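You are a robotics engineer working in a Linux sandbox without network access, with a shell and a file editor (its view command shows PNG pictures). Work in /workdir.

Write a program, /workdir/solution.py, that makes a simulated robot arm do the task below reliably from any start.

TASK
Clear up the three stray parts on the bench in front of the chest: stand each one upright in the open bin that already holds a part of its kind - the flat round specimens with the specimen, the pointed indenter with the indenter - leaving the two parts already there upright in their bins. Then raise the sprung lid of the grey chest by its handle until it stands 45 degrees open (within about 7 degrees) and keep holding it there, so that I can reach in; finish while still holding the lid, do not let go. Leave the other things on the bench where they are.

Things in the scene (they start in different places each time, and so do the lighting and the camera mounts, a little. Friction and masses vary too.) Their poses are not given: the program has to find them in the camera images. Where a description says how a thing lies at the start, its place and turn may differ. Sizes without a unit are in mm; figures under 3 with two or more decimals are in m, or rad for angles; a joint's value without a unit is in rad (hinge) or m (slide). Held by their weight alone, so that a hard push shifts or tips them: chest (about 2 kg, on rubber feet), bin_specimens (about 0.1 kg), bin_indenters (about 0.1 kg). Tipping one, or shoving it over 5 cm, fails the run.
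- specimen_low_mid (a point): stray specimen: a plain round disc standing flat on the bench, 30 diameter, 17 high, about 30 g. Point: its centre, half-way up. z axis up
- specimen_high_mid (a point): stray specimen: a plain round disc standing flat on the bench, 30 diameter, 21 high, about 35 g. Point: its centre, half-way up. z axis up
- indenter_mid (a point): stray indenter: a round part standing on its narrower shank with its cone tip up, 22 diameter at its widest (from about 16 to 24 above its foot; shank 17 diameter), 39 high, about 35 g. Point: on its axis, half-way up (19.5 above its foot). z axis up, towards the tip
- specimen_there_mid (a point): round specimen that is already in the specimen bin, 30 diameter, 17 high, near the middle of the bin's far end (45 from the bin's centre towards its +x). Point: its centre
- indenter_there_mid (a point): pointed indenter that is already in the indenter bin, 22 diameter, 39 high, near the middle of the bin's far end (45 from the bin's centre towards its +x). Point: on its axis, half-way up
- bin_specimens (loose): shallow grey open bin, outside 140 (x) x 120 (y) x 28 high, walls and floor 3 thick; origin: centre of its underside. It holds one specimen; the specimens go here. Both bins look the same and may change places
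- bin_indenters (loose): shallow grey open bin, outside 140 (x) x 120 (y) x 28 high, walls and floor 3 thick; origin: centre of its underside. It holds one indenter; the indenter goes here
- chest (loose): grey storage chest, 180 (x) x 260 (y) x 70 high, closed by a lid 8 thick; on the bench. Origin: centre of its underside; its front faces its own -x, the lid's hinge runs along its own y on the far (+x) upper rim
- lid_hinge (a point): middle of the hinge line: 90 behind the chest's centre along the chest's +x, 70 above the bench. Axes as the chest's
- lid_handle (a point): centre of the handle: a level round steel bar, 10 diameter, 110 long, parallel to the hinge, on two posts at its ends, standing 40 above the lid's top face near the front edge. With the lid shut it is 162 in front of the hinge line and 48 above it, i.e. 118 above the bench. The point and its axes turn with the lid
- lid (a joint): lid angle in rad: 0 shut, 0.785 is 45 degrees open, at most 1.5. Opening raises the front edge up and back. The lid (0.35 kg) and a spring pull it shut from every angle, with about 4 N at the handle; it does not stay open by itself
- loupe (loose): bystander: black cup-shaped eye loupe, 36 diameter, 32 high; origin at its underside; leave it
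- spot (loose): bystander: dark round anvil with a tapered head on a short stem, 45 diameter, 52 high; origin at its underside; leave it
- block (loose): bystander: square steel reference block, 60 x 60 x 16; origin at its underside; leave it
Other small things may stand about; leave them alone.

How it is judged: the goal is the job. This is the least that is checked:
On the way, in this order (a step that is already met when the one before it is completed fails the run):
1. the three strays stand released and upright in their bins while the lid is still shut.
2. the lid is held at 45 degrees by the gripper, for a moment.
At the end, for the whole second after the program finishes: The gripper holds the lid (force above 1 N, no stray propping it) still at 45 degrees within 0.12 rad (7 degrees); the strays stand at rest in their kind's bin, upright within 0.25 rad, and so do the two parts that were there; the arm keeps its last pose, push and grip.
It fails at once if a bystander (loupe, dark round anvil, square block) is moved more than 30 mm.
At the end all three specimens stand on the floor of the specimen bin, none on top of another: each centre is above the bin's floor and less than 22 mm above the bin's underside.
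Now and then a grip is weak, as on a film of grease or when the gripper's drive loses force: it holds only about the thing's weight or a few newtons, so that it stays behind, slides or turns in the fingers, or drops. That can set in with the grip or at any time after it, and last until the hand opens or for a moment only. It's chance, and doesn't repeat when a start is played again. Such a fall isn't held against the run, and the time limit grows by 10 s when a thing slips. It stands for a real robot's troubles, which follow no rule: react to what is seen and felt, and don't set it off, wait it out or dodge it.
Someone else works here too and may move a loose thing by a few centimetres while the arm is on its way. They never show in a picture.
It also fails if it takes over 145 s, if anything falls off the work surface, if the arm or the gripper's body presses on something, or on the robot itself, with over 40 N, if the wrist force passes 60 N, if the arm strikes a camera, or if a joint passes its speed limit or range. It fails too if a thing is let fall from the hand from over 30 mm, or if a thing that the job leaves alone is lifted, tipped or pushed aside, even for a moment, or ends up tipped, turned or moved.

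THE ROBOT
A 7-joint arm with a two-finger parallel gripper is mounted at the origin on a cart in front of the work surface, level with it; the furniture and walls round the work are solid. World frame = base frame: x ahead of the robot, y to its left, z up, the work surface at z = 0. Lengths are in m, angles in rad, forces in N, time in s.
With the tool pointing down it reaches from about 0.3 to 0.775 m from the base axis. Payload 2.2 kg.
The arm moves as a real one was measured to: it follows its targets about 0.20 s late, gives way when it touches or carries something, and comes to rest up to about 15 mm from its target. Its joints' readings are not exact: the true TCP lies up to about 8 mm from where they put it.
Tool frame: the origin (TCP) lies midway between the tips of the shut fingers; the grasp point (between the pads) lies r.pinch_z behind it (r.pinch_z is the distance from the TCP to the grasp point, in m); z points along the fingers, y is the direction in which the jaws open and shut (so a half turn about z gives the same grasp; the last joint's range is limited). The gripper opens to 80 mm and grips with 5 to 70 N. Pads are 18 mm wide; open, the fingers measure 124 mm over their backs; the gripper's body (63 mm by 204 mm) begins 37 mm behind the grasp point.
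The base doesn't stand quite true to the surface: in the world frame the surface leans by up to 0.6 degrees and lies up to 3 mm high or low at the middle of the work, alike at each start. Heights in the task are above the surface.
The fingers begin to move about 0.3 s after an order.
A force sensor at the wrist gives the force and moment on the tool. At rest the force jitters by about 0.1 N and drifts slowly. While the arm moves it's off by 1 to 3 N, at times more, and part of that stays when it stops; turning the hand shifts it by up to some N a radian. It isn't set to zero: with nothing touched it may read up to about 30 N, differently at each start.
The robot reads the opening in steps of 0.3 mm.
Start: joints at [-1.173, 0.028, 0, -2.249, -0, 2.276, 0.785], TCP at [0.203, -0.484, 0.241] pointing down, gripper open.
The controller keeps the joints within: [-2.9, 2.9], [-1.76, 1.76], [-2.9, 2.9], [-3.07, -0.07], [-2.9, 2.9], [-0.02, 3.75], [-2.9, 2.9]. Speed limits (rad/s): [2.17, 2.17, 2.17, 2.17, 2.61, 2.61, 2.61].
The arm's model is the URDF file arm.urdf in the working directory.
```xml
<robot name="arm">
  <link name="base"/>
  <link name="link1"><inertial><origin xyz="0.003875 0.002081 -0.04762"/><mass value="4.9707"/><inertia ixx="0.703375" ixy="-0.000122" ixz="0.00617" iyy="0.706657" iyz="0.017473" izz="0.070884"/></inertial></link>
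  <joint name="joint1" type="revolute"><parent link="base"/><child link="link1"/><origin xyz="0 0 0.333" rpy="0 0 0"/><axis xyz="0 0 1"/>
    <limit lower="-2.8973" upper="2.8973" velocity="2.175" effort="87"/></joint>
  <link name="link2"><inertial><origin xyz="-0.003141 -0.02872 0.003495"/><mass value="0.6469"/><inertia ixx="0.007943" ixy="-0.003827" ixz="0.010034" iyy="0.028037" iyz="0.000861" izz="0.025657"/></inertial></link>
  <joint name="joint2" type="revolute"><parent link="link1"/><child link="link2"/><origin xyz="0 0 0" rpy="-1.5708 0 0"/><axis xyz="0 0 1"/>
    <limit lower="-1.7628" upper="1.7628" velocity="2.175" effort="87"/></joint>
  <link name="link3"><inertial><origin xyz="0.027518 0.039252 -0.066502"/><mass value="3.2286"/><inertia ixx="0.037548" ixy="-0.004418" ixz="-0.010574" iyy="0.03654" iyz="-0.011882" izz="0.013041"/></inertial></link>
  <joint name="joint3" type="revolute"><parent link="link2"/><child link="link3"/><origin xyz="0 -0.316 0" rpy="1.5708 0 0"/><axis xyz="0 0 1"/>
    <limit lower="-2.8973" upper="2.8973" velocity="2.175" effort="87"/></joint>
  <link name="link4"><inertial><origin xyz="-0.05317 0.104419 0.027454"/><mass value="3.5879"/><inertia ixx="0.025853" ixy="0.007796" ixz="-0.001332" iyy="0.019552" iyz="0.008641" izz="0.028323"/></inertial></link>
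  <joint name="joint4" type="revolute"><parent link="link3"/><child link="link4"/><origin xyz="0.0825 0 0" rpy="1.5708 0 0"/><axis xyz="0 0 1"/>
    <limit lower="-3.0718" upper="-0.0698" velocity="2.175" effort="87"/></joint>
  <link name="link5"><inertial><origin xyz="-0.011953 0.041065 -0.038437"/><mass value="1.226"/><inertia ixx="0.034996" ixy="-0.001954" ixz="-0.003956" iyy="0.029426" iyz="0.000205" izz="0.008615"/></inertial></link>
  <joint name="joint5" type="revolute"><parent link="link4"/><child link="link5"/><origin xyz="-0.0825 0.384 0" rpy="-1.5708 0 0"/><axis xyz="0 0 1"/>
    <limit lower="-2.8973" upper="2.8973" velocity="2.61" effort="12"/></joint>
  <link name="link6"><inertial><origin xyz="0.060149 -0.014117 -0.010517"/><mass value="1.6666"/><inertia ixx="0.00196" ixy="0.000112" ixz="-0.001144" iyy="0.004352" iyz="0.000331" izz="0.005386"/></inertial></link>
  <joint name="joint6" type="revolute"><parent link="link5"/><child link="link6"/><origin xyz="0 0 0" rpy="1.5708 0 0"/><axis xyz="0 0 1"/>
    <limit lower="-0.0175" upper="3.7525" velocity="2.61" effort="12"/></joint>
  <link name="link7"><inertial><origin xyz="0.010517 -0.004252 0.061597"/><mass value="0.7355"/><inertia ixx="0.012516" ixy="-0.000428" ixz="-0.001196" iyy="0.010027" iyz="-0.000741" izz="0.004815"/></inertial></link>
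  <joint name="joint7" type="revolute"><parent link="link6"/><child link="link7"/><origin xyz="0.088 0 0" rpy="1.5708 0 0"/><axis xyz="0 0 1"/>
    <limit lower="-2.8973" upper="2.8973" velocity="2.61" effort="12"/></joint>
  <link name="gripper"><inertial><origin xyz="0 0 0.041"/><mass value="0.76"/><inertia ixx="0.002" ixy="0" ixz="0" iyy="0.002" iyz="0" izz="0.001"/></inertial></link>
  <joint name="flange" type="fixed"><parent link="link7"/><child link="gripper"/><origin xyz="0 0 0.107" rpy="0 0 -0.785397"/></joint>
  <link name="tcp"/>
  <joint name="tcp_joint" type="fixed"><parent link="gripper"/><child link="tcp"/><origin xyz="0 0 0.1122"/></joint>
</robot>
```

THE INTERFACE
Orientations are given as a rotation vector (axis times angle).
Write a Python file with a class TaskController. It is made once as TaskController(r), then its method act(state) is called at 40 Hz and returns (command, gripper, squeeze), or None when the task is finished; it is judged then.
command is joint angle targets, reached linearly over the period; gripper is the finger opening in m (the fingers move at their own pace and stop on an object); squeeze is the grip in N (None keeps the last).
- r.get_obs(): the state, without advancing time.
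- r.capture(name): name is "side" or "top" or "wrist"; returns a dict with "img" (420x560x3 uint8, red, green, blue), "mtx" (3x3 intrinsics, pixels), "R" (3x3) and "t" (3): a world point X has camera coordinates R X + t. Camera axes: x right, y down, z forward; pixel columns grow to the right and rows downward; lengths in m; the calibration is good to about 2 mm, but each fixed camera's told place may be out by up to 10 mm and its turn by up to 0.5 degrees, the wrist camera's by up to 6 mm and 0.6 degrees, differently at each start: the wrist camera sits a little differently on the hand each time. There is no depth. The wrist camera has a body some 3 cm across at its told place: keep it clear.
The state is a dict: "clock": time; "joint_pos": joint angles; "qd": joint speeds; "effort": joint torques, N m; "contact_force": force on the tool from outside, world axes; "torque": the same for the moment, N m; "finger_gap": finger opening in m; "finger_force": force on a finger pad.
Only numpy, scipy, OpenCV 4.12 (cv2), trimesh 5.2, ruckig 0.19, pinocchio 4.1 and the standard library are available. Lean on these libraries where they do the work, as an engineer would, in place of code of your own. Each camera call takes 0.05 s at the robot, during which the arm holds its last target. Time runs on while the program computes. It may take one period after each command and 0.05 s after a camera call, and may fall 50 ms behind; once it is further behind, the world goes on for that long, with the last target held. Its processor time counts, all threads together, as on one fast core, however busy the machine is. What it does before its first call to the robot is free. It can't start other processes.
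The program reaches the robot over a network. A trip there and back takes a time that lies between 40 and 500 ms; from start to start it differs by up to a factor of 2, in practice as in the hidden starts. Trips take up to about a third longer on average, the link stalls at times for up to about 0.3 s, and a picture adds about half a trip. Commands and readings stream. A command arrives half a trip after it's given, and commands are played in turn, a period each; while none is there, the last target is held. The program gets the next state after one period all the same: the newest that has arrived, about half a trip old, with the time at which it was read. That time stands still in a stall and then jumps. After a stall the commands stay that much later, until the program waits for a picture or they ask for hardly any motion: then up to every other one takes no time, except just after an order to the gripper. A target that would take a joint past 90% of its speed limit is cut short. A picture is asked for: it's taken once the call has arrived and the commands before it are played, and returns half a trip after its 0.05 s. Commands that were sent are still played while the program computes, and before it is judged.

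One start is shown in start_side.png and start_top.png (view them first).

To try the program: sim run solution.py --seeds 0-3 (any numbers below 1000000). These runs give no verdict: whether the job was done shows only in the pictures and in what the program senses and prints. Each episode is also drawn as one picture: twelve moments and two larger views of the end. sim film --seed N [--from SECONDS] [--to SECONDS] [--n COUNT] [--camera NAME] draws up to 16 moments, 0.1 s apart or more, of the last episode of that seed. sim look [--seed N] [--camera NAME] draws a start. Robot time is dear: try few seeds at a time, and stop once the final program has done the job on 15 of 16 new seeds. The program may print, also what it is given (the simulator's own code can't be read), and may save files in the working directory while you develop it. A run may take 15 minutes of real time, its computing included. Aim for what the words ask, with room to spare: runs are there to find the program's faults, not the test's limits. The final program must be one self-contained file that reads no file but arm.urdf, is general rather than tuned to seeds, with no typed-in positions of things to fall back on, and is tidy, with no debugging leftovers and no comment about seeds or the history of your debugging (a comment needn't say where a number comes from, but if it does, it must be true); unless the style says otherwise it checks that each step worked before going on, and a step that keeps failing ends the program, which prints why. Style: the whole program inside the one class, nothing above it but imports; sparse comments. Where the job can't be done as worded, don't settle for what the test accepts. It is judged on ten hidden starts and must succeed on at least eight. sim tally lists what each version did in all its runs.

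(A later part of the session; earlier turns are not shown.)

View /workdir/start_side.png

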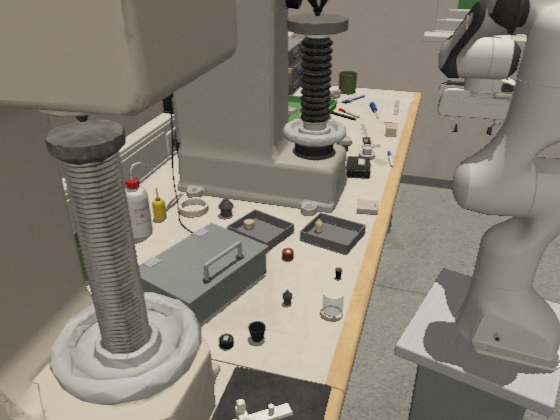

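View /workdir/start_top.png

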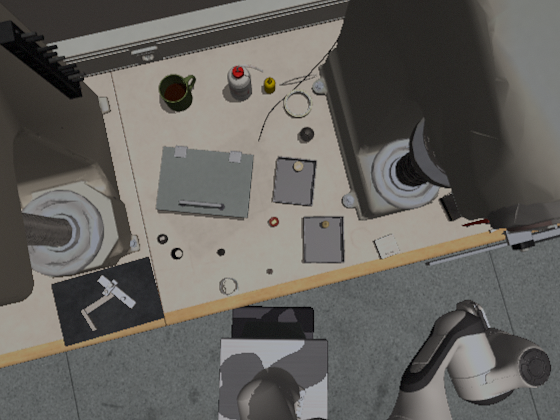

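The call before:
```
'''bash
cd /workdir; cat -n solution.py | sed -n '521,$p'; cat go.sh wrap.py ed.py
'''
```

```text
   521	            jac, error = self.jacobian(q), np.r_[p - at, pin.log3(wanted @ facing.T)]
   522	            system = np.block([[np.diag(pull + 0.3), jac.T], [jac, np.zeros((6, 6))]])
   523	            step = np.linalg.solve(system, np.r_[-pull * q, error])[:7]
   524	            q = q + step * min(1, 0.3 / (np.abs(step).max() + 1e-9))
   525	            if np.abs(step).max() < 1e-4:
   526	                break
   527	        within = np.all((q > self.model.lowerPositionLimit + 0.05) & (q < self.model.upperPositionLimit - 0.05))
   528	        if np.abs(error).max() > 1e-3 or not within:
   529	            raise self.Failure(f"cannot reach {np.round(p, 3)}")
   530	        return q
   531	
   532	    def position(self):
   533	        return self.fk(self.state["joint_pos"] + self.JOINT_OFFSET)[0]
   534	
   535	    def servo_target(self):
   536	        """The wanted joint angles plus the lead that the soft servo needs to overcome friction."""
   537	        self.sliding = np.clip(self.sliding + np.clip((self.q - self.q_sent) / 0.001, -0.3, 0.3), -1, 1)
   538	        self.q_sent = self.q.copy()
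   539	        jac = self.jacobian(self.q)
   540	        jac[:3] += np.cross(jac[3:].T, -0.103 * self.fk(self.q)[1][:, 2]).T
   541	        stiffness = jac.T @ self.FLANGE_STIFFNESS @ jac + self.JOINT_STIFFNESS
   542	        lead = np.linalg.solve(stiffness, self.FRICTION_MID + self.FRICTION * self.sliding)
   543	        return self.q - self.JOINT_OFFSET + lead
   544	
   545	    def follow(self, path, speed):
   546	        """Runs along path(u) -> (place, yaw, pitch) for u from 0 to 1; brakes if the grip is lost."""
   547	        if self.lost_at is not None:
   548	            return
   549	        knots = [path(u) for u in np.linspace(0, 1, 17)]
   550	        qs = [self.q]
   551	        for knot in knots[1:]:
   552	            qs.append(self.ik(*knot, qs[-1]))
   553	        length = np.linalg.norm(np.diff([k[0] for k in knots], axis=0), axis=1).sum()
   554	        turning = 16 * (np.abs(np.diff(qs, axis=0)) / self.JOINT_SPEED).max()
   555	        duration = max(np.pi / 2 * max(length / speed, turning), 2 * np.sqrt(length), np.sqrt(turning), 0.15)
   556	        t, rate = 0.0, 1.0
   557	        while t < 1 and rate > 0:
   558	            t = min(1.0, t + rate * self.DT / duration)
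   559	            self.p, self.yaw, self.pitch = path((1 - np.cos(np.pi * t)) / 2)
   560	            self.q = self.ik(self.p, self.yaw, self.pitch, self.q)
   561	            yield
   562	            rate -= 0.1 * (self.lost_at is not None)
   563	
   564	    def straight(self, start, end, turning=(0, 1)):
   565	        """A straight path between (x, y, z, yaw, pitch); the hand turns within the given part of it."""
   566	        def path(u):
   567	            w = np.clip((u - turning[0]) / (turning[1] - turning[0]), 0, 1)
   568	            w = w if turning == (0, 1) else w * w * (3 - 2 * w)
   569	            return (1 - u) * start[:3] + u * end[:3], *((1 - w) * start[3:] + w * end[3:])
   570	        return path
   571	
   572	    def move(self, p, yaw=None, pitch=None, speed=0.4):
   573	        start = np.r_[self.p, self.yaw, self.pitch]
   574	        end = np.r_[p, self.yaw if yaw is None else yaw, self.pitch if pitch is None else pitch]
   575	        if np.abs(end - start).max() > 1e-4:
   576	            yield from self.follow(self.straight(start, end), speed)
   577	
   578	    def rise(self, height):
   579	        yield from self.move([*self.p[:2], max(height, self.p[2])], speed=0.25)
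   580	
   581	    def line_up(self, plan):
   582	        yield from self.move(plan.p + [0, 0, self.LIFT], plan.yaw)
   583	        yield from self.move(self.p, pitch=plan.pitch)
   584	
   585	    def withdraw(self):
   586	        yield from self.rise(self.ground(self.p) + self.HOVER)
   587	        yield from self.move(self.p, pitch=0)
   588	
   589	    def travel(self, p, yaw, carried=None):
   590	        """Goes up, across and down with the hand level, no higher than the things on the way demand."""
   591	        if self.pitch:
   592	            yield from self.withdraw()
   593	        start, end = np.r_[self.p, self.yaw, 0], np.r_[p, yaw, 0]
   594	        groups, _ = self.obstacles(carried, (start + end) / 2, np.linalg.norm((end - start)[:2]) / 2 + 0.25)
   595	        gap, hang = (self.diameter(carried), carried.hang) if carried else (self.opening, 0.0)
   596	        best, best_room = None, -np.inf
   597	        for turning in ((0, 1), (0, 0.6), (0.4, 1)):
   598	            for height in (0.08, self.HOVER, 0.13, 0.16, 0.2):
   599	                if best_room < 0.02:
   600	                    floor = [-np.inf, -np.inf, height, -np.inf, -np.inf]
   601	                    path = self.straight(np.maximum(start, floor), np.maximum(end, floor), turning)
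   602	                    places, yaws, _ = zip(*[path(u) for u in np.linspace(0, 1, 21)])
   603	                    room = self.clearances(places, yaws, 0, gap, groups, hang).min()
   604	                    if room > best_room + 0.002:
   605	                        best, best_room = path, room
   606	        yield from self.rise(best(0)[0][2])
   607	        yield from self.follow(best, 0.3 if carried else 0.45)
   608	        yield from self.move(p, speed=0.25)
   609	
   610	    def settle(self):
   611	        """Waits until the last command has had time to arrive and the arm is still."""
   612	        start, still = self.state["clock"], 0
   613	        while (still < 3 or self.state["clock"] < start + 0.75) and self.state["clock"] < start + 2.5:
   614	            before = self.state["clock"]
   615	            yield
   616	            if self.state["clock"] > before:
   617	                still = still + 1 if np.abs(self.state["qd"]).max() < 0.015 else 0
   618	
   619	    def settle_at(self, p):
   620	        yield from self.settle()
   621	        for _ in range(2):
   622	            error = p - self.position()
   623	            if np.linalg.norm(error) < 0.003:
   624	                return
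   625	            yield from self.move(self.p + np.clip(error, -0.006, 0.006))
   626	            yield from self.settle()
   627	
   628	    def set_fingers(self, opening):
   629	        self.opening = opening
   630	        start, first, gaps = self.state["clock"], self.state["finger_gap"], {}
   631	        while self.state["clock"] < start + 2.2:
   632	            yield
   633	            gaps[self.state["clock"]] = gap = self.state["finger_gap"]
   634	            if abs(gap - opening) < 0.002 or abs(gap - first) > 0.003 and np.ptp(list(gaps.values())[-4:]) < 0.0004:
   635	                return
   636	
   637	    def grip(self, width):
   638	        yield from self.set_fingers(0.0)
   639	        for _ in range(12):
   640	            if self.state["finger_force"] < 0.6 * self.GRIP:
   641	                yield
   642	        gap = self.state["finger_gap"]
   643	        if abs(gap - width) < 0.003 and self.state["finger_force"] > 0.4 * self.GRIP:
   644	            self.held_gap = gap
   645	        return self.held_gap is not None
   646	
   647	    def release(self, opening):
   648	        self.held_gap = self.lost_at = None
   649	        yield from self.set_fingers(opening)
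   650	
   651	    # ---- pictures ----
   652	
   653	    def overview(self, centre):
   654	        yield from self.move([centre[0] - 0.04, centre[1] - 0.02, 0.37], 0, 0.3, speed=0.55)
   655	        yield from self.settle()
   656	        return self.capture("wrist")
   657	
   658	    def look(self):
   659	        for _ in range(16):
   660	            yield
   661	        return self.capture("wrist")
   662	
   663	    def capture(self, name):
   664	        shot = self.r.capture(name)
   665	        self.state = self.r.get_obs()
   666	        view = SimpleNamespace(log=cv2.GaussianBlur(np.log(shot["img"] + np.float32(15)), (0, 0), 0.6),
   667	                               mtx=shot["mtx"], turn=shot["R"], eye=-shot["R"].T @ shot["t"], bottom=418)
   668	        if name == "wrist":
   669	            read_p, read_hand = self.fk(self.state["joint_pos"])
   670	            view.p, view.hand = self.fk(self.state["joint_pos"] + self.JOINT_OFFSET)
   671	            view.eye = view.p + view.hand @ (read_hand.T @ (view.eye - read_p) + self.mount_shift)
   672	            view.turn = view.turn @ read_hand @ view.hand.T
   673	            # The fingers and their load fill the picture below this row.
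   674	            view.bottom = 285 if self.held_gap else 325
   675	        return view
   676	
   677	    def pixels(self, view, points):
   678	        x = (points - view.eye) @ (view.mtx @ view.turn).T
   679	        return x[..., :2] / x[..., 2:]
   680	
   681	    def pixel_size(self, view, pose):
   682	        return max(view.turn[2] @ ([*pose[:2], 0] - view.eye), 0.05) / view.mtx[0, 0]
   683	
   684	    def sample(self, view, points, z=0.0):
   685	        """Log colour at points of a level plane, and whether they are in sight."""
   686	        plane = view.mtx @ view.turn @ np.c_[np.eye(3)[:, :2], [0, 0, z] - view.eye]
   687	        uv = cv2.perspectiveTransform(points.reshape(len(points), -1, 2).astype(np.float32), plane)
   688	        seen = (uv[..., 0] > 1) & (uv[..., 0] < 558) & (uv[..., 1] > 1) & (uv[..., 1] < view.bottom)
   689	        colour = cv2.remap(view.log, uv, None, cv2.INTER_LINEAR, borderMode=cv2.BORDER_REPLICATE)
   690	        return colour.reshape(*points.shape[:-1], 3), seen.reshape(points.shape[:-1])
   691	
   692	    def directions(self, n):
   693	        a = np.arange(n) * 2 * np.pi / n
   694	        return np.c_[np.cos(a), np.sin(a)]
   695	
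   696	    def grid(self, centre, half, step, yaw=0.0):
   697	        n = int(half / step)
   698	        return centre[:2] + (np.moveaxis(np.mgrid[-n:n + 1, -n:n + 1], 0, -1) * step) @ self.turn(yaw)[:2, :2].T
   699	
   700	    def calibrate_mount(self, views):
   701	        """Finds the wrist camera's shift on the hand from the inner corners of the finger pads."""
   702	        view, gap = views[-1], self.state["finger_gap"]
   703	        corners = view.p + np.array([[self.PAD_CORNER, s * gap / 2, self.r.pinch_z] for s in (-1, 1)]) @ view.hand.T
   704	        gy, gx = np.gradient(np.max([v.log[..., 1] for v in views], axis=0))
   705	        found = []
   706	        for side, (u, v) in zip((-1, 1), self.pixels(view, corners).round().astype(int)):
   707	            # The pad's tip edge runs level from the corner, its inner edge down from it.
   708	            tip, inner = np.tanh(-gy / 0.3), np.tanh(-side * gx / 0.3)
   709	            match = (np.mean([np.roll(tip, -side * k, axis=1) for k in range(3, 26)], axis=0)
   710	                     + np.mean([np.roll(inner, (-k, k // 3 * (side > 0)), axis=(0, 1)) for k in range(2, 12)], axis=0))
   711	            window = match[v - 45:v + 46, u - 40:u + 41]
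   712	            dv, du = np.unravel_index(window.argmax(), window.shape)
   713	            found.append((u + du - 40 - side, v + dv - 46, window.max()))
   714	        found, shift = np.array(found), np.zeros(3)
   715	        for _ in range(3):
   716	            at = [self.pixels(view, corners - view.hand @ (shift + d)).ravel() for d in np.eye(4)[:, :3] * 1e-4]
   717	            shift += np.linalg.lstsq((np.array(at[:3]) - at[3]).T / 1e-4, found[:, :2].ravel() - at[3], rcond=None)[0]
   718	        if found[:, 2].min() < 0.6 or abs(found[0, 1] - found[1, 1]) > 5 or np.linalg.norm(shift) > 0.011:
   719	            self.say("finger pads not seen clearly; using the camera's told place")
   720	            return
   721	        self.mount_shift = shift
   722	        for v in views:
   723	            v.eye = v.eye + v.hand @ shift
   724	
   725	    def outline(self, view, thing, pose):
   726	        """Silhouette points and outward normals. Round things may come with many poses of one yaw."""
   727	        if thing.kind in self.BOX:
   728	            return self.box_outline(view, thing.kind, pose)
   729	        if thing.lying:
   730	            return self.lying_outline(view, thing, pose)
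   731	        z, radius = self.ROUND[thing.kind].T
   732	        normals = self.directions(32)
   733	        scale = view.eye[2] / (view.eye[2] - z - pose[..., 2:3])
   734	        centres = (pose[..., None, :2] - view.eye[:2]) * scale[..., None]
   735	        ring = (centres @ normals.T + (radius * scale)[..., None]).argmax(axis=-2)[..., None]
   736	        radii = np.take_along_axis((radius * scale)[..., None], ring, axis=-2)
   737	        return view.eye[:2] + np.take_along_axis(centres, ring, axis=-2) + radii * normals, normals
   738	
   739	    def lying_outline(self, view, part, pose):
   740	        """A part on its side with its top towards the pose's yaw; the pose is under its grasp point."""
   741	        along, radius = self.ROUND[part.kind].T
   742	        along, middle = along - self.GRASP_HEIGHT[part.kind], np.reshape(pose, (-1, 4)).mean(axis=0)
   743	        turn, axis_height = self.turn(middle[3]), radius.max()
   744	        ray = (middle[:3] + [0, 0, axis_height] - view.eye) @ turn
   745	        across = np.array([0, -ray[2], ray[1]]) / np.hypot(ray[1], ray[2])
   746	        x = np.linspace(along[0] + 0.002, along[-1] - 0.002, 11)
   747	        r = np.interp(x, along, radius)
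   748	        local, normals = [], []
   749	        for side in (-1, 1):
   750	            local += [np.outer(x, [1, 0, 0]) + side * np.outer(r, across)]
   751	            normals += [np.c_[-np.gradient(r, x), np.full(11, side)]]
   752	        for end, side in ((0, -1), (-1, 1)):
   753	            y = np.linspace(-0.7, 0.7, 5 if radius[end] > 0.004 else 1)
   754	            bulge = np.cross([1, 0, 0], across) * side * np.sign(ray[0])
   755	            local += [[along[end], 0, 0] + radius[end] * (np.outer(y, across) + np.outer(np.sqrt(1 - y * y), bulge))]
   756	            normals += [np.tile([side, 0], (len(y), 1))]
   757	        points = pose[..., None, :3] + (np.vstack(local) + [0, 0, axis_height]) @ turn.T
   758	        normals = np.vstack(normals) @ turn[:2, :2].T
   759	        return self.onto_plane(view, points), normals / np.linalg.norm(normals, axis=1, keepdims=True)
   760	
   761	    def box_outline(self, view, kind, pose):
   762	        *half, top = self.BOX[kind]
   763	        normals = np.repeat(self.directions(4), 36, axis=0)
   764	        unit = normals + np.tile(np.linspace(-0.92, 0.92, 36), 4)[:, None] * normals[:, ::-1]
   765	        # Every third point lies on a bin's inner rim, another third on a wall's foot where that shows.
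   766	        third = np.arange(len(unit))[:, None] % 3
   767	        rim = unit * half - self.BIN_WALL * normals * (third == 1) * (kind == "bin")
   768	        foot = unit * self.CHEST_FOOT + [self.HINGE[0] - self.CHEST_FOOT[0], 0] if kind == "chest" else unit * half
   769	        upper, lower = (self.onto_plane(view, self.place(pose, np.c_[ring, np.full(len(ring), z)]))
< truncated lines 250-317 >
...mage.uniform_filter1d(ndimage.maximum_filter1d(edges[0], 2, axis=0), 2 * ny, axis=1)
   838	            sides = ndimage.uniform_filter1d(ndimage.maximum_filter1d(edges[1], 2, axis=1), 2 * nx, axis=0)
   839	            total = np.roll(ends, nx, 0) * np.roll(ends, -nx, 0) * np.roll(sides, ny, 1) * np.roll(sides, -ny, 1)
   840	            if kind == "chest":
   841	                total *= (1 - ndimage.uniform_filter(np.maximum(*edges), (2 * nx - 6, 2 * ny - 6))) ** 3
   842	            total[np.linalg.norm(points - centre[:2], axis=2) > half] = 0
   843	            for _ in range(count):
   844	                i, j = np.unravel_index(total.argmax(), total.shape)
   845	                peaks.append((total[i, j], np.array([*points[i, j], 0, yaw])))
   846	                total[max(i - 3, 0):i + 4, max(j - 3, 0):j + 4] = 0
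   847	        starts = []
   848	        for _, pose in sorted(peaks, key=lambda p: -p[0]):
   849	            if len(starts) < count and all(np.linalg.norm((pose - p) * [1, 1, 0, 0.05]) > 3 * step for p in starts):
   850	                starts.append(pose)
   851	        return starts
   852	
   853	    def round_starts(self, view, thing, centre, half, count):
   854	        pixel = self.pixel_size(view, centre)
   855	        step = max(2 * pixel, half / 100, 0.002 * thing.lying)
   856	        points = self.grid(centre, half, step)
   857	        colour, seen = self.sample(view, points, centre[2] + 0.015)
   858	        level = ndimage.uniform_filter(colour @ thing.colour.sum(axis=0), 1 + int(0.015 / step))
   859	        span = 1 + int(0.05 / step)
   860	        keep = np.flatnonzero(seen & (ndimage.maximum_filter(level, span) - level > 0.1))
   861	        keep = keep[np.argsort(-ndimage.black_tophat(level, span).ravel()[keep])[:4000 if thing.lying else 12000]]
   862	        if not len(keep):
   863	            return []
   864	        yaws = np.radians(np.arange(0, 360, 20)) if thing.lying else [0]
   865	        sets = [np.c_[points.reshape(-1, 2)[keep], np.tile([centre[2], yaw], (len(keep), 1))] for yaw in yaws]
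   866	        quality, sight = np.hstack([self.score(view, thing, poses, reach=0.8 * step / pixel) for poses in sets])
   867	        poses, quality, starts = np.vstack(sets), quality * np.minimum(1, sight / 0.75), []
   868	        while len(starts) < count and quality.max() > 0.4:
   869	            starts.append(poses[quality.argmax()].copy())
   870	            quality[np.linalg.norm((poses - starts[-1]) * [1, 1, 0, 0.01], axis=1) < 0.015] = 0
   871	        return starts
   872	
   873	    # ---- finding things ----
   874	
   875	    def find_boxes(self, top):
   876	        centre, yaws = np.array([0.58, 0.1]), np.radians(np.arange(-45, 46, 2.5))
   877	        rated = []
   878	        for start in self.box_starts(top, "bin", centre, 0.38, yaws[::2], 0.004, 30):
   879	            box = self.thing("bin", start)
   880	            box.pose = self.refine(top, box, start, 0.008)
   881	            inside = max(self.find_resident(top, box, kind)[0] for kind in ("low", "indenter"))
   882	            rated.append((self.score(top, box, box.pose)[0] + 0.5 * inside, box))
   883	        for quality, box in sorted(rated, key=lambda r: -r[0]):
   884	            if len(self.bins) < 2 and quality > 0.8 and all(self.outside(b, box.pose) > 0.045 for b in self.bins):
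   885	                self.bins.append(box)
   886	        if len(self.bins) < 2:
   887	            raise self.Failure("cannot find both bins")
   888	        starts = [start for start in self.box_starts(top, "chest", centre, 0.3, yaws, 0.004, 6)
   889	                  if all(self.outside(self.thing("chest", start), b.pose) > 0.035 for b in self.bins)]
   890	        self.chest = self.thing("chest", np.zeros(4))
   891	        quality, self.chest.pose = self.fit(top, self.chest, starts, 0.008)
   892	        if quality < 0.4:
   893	            raise self.Failure("cannot find the chest")
   894	
   895	    def find_resident(self, view, box, kind):
   896	        part = self.thing(kind, [*self.place(box.pose, [0.045, 0, self.BIN_FLOOR]), 0], self.BRASS)
   897	        quality, pose = self.fit(view, part, self.round_starts(view, part, part.pose, 0.02, 1))
   898	        part.pose, part.home, part.done = pose, box, True
   899	        return quality, part
   900	
   901	    def identify_bins(self, view):
   902	        """Of the two ways to assign the bins, takes the one that the parts in them fit better."""
   903	        ways = [[self.find_resident(view, box, kind) for box, kind in zip(self.bins, kinds)]
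   904	                for kinds in (("low", "indenter"), ("indenter", "low"))]
   905	        worse, better = sorted(ways, key=lambda way: way[0][0] + way[1][0])
   906	        if sum(q for q, _ in better) - sum(q for q, _ in worse) < 0.15 or min(q for q, _ in better) < 0.4:
   907	            raise self.Failure("cannot tell the bins apart")
   908	        return [part for _, part in better]
   909	
   910	    def find_strays(self, view):
   911	        centre, fits = np.array([*view.eye[:2], 0, 0]), []
   912	        starts = [start for kind in ("high", "indenter", "loupe")
   913	                  for start in self.round_starts(view, self.thing(kind, centre, self.DARK), centre, 0.28, 8)
   914	                  if all(self.outside(box, start) > 0.005 for box in [self.chest] + self.bins)]
   915	        for start in starts:
   916	            for kind in self.ROUND:
   917	                thing = self.thing(kind, start, self.DARK)
   918	                quality, thing.pose = self.fit(view, thing, [start])
   919	                fits.append((quality, thing))
   920	        for quality, thing in sorted(fits, key=lambda f: -f[0]):
   921	            if quality < 0.8 or any(np.linalg.norm(thing.pose - t.pose) < 0.025 for t in self.parts + self.others):
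   922	                continue
   923	            if thing.kind == "loupe":
   924	                self.others.append(thing)
   925	            elif sum(self.same_kind(thing, p) for p in self.parts) < (1 if thing.kind == "indenter" else 2):
   926	                self.parts.append(thing)
   927	
   928	    def align(self, top):
   929	        """Shifts the top view onto the wrist camera's findings."""
   930	        fits = [(t, self.fit(top, t, self.round_starts(top, t, t.pose, 0.024, 1))) for t in self.parts + self.others]
   931	        shifts = [t.pose[:2] - pose[:2] for t, (quality, pose) in fits if quality > 0.7]
   932	        if len(shifts) > 2:
   933	            top.eye[:2] += np.median(shifts, axis=0)
   934	
   935	    def find_clutter(self, top, view):
   936	        """Small dark patches that belong to nothing known are taken for things to keep clear of."""
   937	        step = 0.003
   938	        points = self.grid(self.chest.pose - [0.05, 0.15, 0, 0], 0.4, step)
   939	        disc = cv2.getStructuringElement(cv2.MORPH_ELLIPSE, (23, 23))
   940	        grey = self.sample(top, points, 0.02)[0].mean(axis=2)
   941	        surround = cv2.morphologyEx(grey, cv2.MORPH_CLOSE, disc)
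   942	        colour, seen = self.sample(view, points, 0.02)
   943	        again = cv2.morphologyEx(colour.mean(axis=2), cv2.MORPH_BLACKHAT, disc) > 0.07
   944	        patch = (surround - grey > 0.09) & (ndimage.binary_dilation(again, iterations=5) | ~seen)
   945	        patch &= (points - self.BENCH_FRONT[0]) @ self.BENCH_FRONT[1] > 0
   946	        for thing in self.things():
   947	            if thing.kind in self.BOX:
   948	                patch &= self.outside(thing, points) > 0.025
   949	            else:
   950	                patch &= np.linalg.norm(points - thing.pose[:2], axis=2) > 0.045
   951	        seams = ndimage.label(patch & ~ndimage.binary_opening(patch, np.ones((3, 3))), np.ones((3, 3)))[0]
   952	        for label, extent in enumerate(ndimage.find_objects(seams), 1):
   953	            if max(seams[extent].shape) * step > 0.08:
   954	                patch &= seams != label
   955	        dark_ground = cv2.dilate(grey, disc[4:-4, 4:-4]) < np.percentile(surround, 80) - 0.95
   956	        dark_ground = ndimage.binary_dilation(dark_ground, iterations=12)
   957	        labels, count = ndimage.label(ndimage.binary_closing(patch, iterations=2))
   958	        for label in range(1, count + 1):
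   959	            blob = labels == label
   960	            if blob.sum() >= 10 and not dark_ground[blob].any():
   961	                width = min(cv2.minAreaRect(np.float32(points[blob]))[1])
   962	                if width > 0.007:
   963	                    rim = points[blob & ~ndimage.binary_erosion(blob)][::2]
   964	                    self.clutter.append(np.c_[rim, np.full(len(rim), np.clip(2 * width, 0.035, 0.07))])
   965	
   966	    def recognise(self, view, part, half=0.0):
   967	        """Fits a round thing where it was; failing that, searches around, also for it on its side.
   968	
   969	        Returns the quality of the fit, or 0 if there is none.
   970	        """
   971	        # From straight above the two specimens look alike, so both heights are always tried.
   972	        kinds = ("low", "high") if part.kind in ("low", "high") and part.colour is self.DARK else (part.kind,)
   973	        rest = [t.pose[:2] for t in self.parts + self.others if t is not part]
   974	        fits = []
   975	
   976	        def attempt(lying, starts):
   977	            starts = [np.array([*s[:2], self.ground(s), s[3]]) for s in starts]
   978	            for kind in kinds:
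   979	                quality, pose = self.fit(view, self.thing(kind, part.pose, part.colour, lying), starts)
   980	                if quality and all(np.linalg.norm(pose[:2] - other) > 0.016 for other in rest):
   981	                    fits.append((quality + 0.002 * (kind == part.kind), pose, kind, lying))
   982	            return max(fits, key=lambda f: f[0], default=(0,))
   983	
   984	        # A settled disc cannot topple unnoticed, so a faint match where it stood is enough.
   985	        enough = 0.55 if part.done and part.kind != "indenter" else 0.9
   986	        best = attempt(part.lying, [part.pose])
   987	        levels = (0, self.BOX["chest"][2]) if part.tries and self.outside(self.chest, part.pose) < half else (0,)
   988	        for lying in (False, True):
   989	            for level in levels:
   990	                if best[0] < enough and half:
   991	                    shape = self.thing(part.kind, [*part.pose[:2], level, 0], part.colour, lying)
   992	                    starts = self.round_starts(view, shape, shape.pose, half, 6)
   993	                    best = attempt(lying, [s for s in starts if all(np.linalg.norm(s[:2] - o) > 0.016 for o in rest)])
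   994	        if best[0] < min(enough, 0.7):
   995	            return 0
   996	        quality, part.pose, part.kind, part.lying = best
   997	        return quality
   998	
   999	    def track_box(self, view, box, slack=0.006):
  1000	        if self.score(view, box, box.pose)[1] < 0.1:
  1001	            return
  1002	        quality, pose = self.fit(view, box, [box.pose * [1, 1, 0, 1]], slack)
  1003	        if quality and box.kind == "bin":
  1004	            nearby = [[*self.place(pose, [*d, 0])[:2], 0, pose[3]] for d in self.directions(8) * 0.003]
  1005	            quality, pose = self.fit(view, box, np.vstack([pose, nearby]), 0)
  1006	        if quality < 0.9:
  1007	            yaws = box.pose[3] + np.radians(np.arange(-12, 13, 2))
  1008	            moved = self.fit(view, box, self.box_starts(view, box.kind, box.pose, 0.055, yaws, 0.002, 5))
  1009	            if moved[0] > quality + 0.05 and self.score(view, box, moved[1])[1] > 0.3:
  1010	                quality, pose = moved
  1011	        if quality > 0.55:
  1012	            for part in self.parts:
  1013	                if self.outside(box, part.pose) < 0:
  1014	                    part.pose[:3] = self.place(pose, (part.pose[:3] - box.pose[:3]) @ self.turn(box.pose[3]))
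  1015	            box.pose, box.seen = pose, view
  1016	
  1017	    def track(self, view, but):
  1018	        """Brings the other things in sight up to date, since someone may have moved them."""
  1019	        for box in [self.chest] + self.bins:
  1020	            self.track_box(view, box)
  1021	        for thing in self.parts + self.others:
  1022	            if thing is not but and self.score(view, thing, thing.pose)[1] > 0.9:
  1023	                self.recognise(view, thing, 0 if thing.done or thing.lying else 0.05)
cat solution.py wrap.py > devrun.py; sim run devrun.py --seeds $1

import pickle as _pk, os as _os, time as _time
_Base=TaskController
class TaskController(_Base):
    def __init__(s,r):
        super().__init__(r)
        _os.makedirs('/workdir/rec',exist_ok=True)
        f=s.state['contact_force']; s.dir='/workdir/rec/%d_%d'%(_time.time()%1e6,abs(f[0])*100); _os.makedirs(s.dir); print(s.dir)
        s.n=0; s.log=[]; s.last=None
    def snap(s):
        if s.last is not None and s.chest is not None:
            ths=s.things()
            _pk.dump(([(t.kind,t.pose.copy(),t.colour,t.lying) for t in ths],s.mount_shift,s.clutter),open(f'{s.dir}/{s.last:02d}.after','wb'))
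        s.last=None
    def capture(s,name):
        s.snap()
        r=s.r
        class R:
            def get_obs(_): return r.get_obs()
            def capture(_,n): s.shot=r.capture(n); return s.shot
        s.r=R(); v=super().capture(name); s.r=r
        c=dict(s.shot,obs=s.state,name=name)
        _pk.dump(c,open(f'{s.dir}/{s.n:02d}.pkl','wb')); s.last=s.n; s.n+=1
        return v
    def is_above(s,p): s.plan=p; return super().is_above(p)
    def plan_lean(s,*a): s.plan=super().plan_lean(*a); return s.plan
    def info(s):
        p=s.plan
        return f'at {(1000*s.position()).round(1)} plan {(1000*p.p).round(0)} yaw {s.yaw:.2f} pitch {s.pitch:.2f} room {1000*p.room:.0f} cost {p.cost:.2f} F {(s.state["contact_force"]-s.log[0][0]["contact_force"]).round(1)}'
    def grip(s,w):
        t=s.info(); ok=yield from super().grip(w)
        s.say(f'grip {t} gap {1000*s.state["finger_gap"]:.1f} {s.state["finger_force"]:.0f}N'); return ok
    def release(s,o):
        s.say('release '+s.info()); yield from super().release(o)
    def recognise(s,v,p,half=0):
        q=super().recognise(v,p,half)
        if half and (q<.9 or p.lying): s.say(f'  recognise {p.kind} {q:.2f} lying {p.lying} {(1000*p.pose).round(0)}')
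        return q
    def act(s,st):
        o=super().act(st); s.snap()
        s.log.append((st,s.p.copy(),s.yaw,s.q.copy(),s.opening))
        if o is None:
            print('mount',(1000*s.mount_shift).round(1))
            for n in ('wrist','side','top'): s.capture(n); s.snap()
        if o is None or len(s.log)%400==0: _pk.dump(s.log,open(f'{s.dir}/log','wb'))
        return o
s=open('solution.py').read()
def rep(a,b):
    global s
    assert s.count(a)==1,(s.count(a),a)
    s=s.replace(a,b)
def done(): open('solution.py','w').write(s)
```

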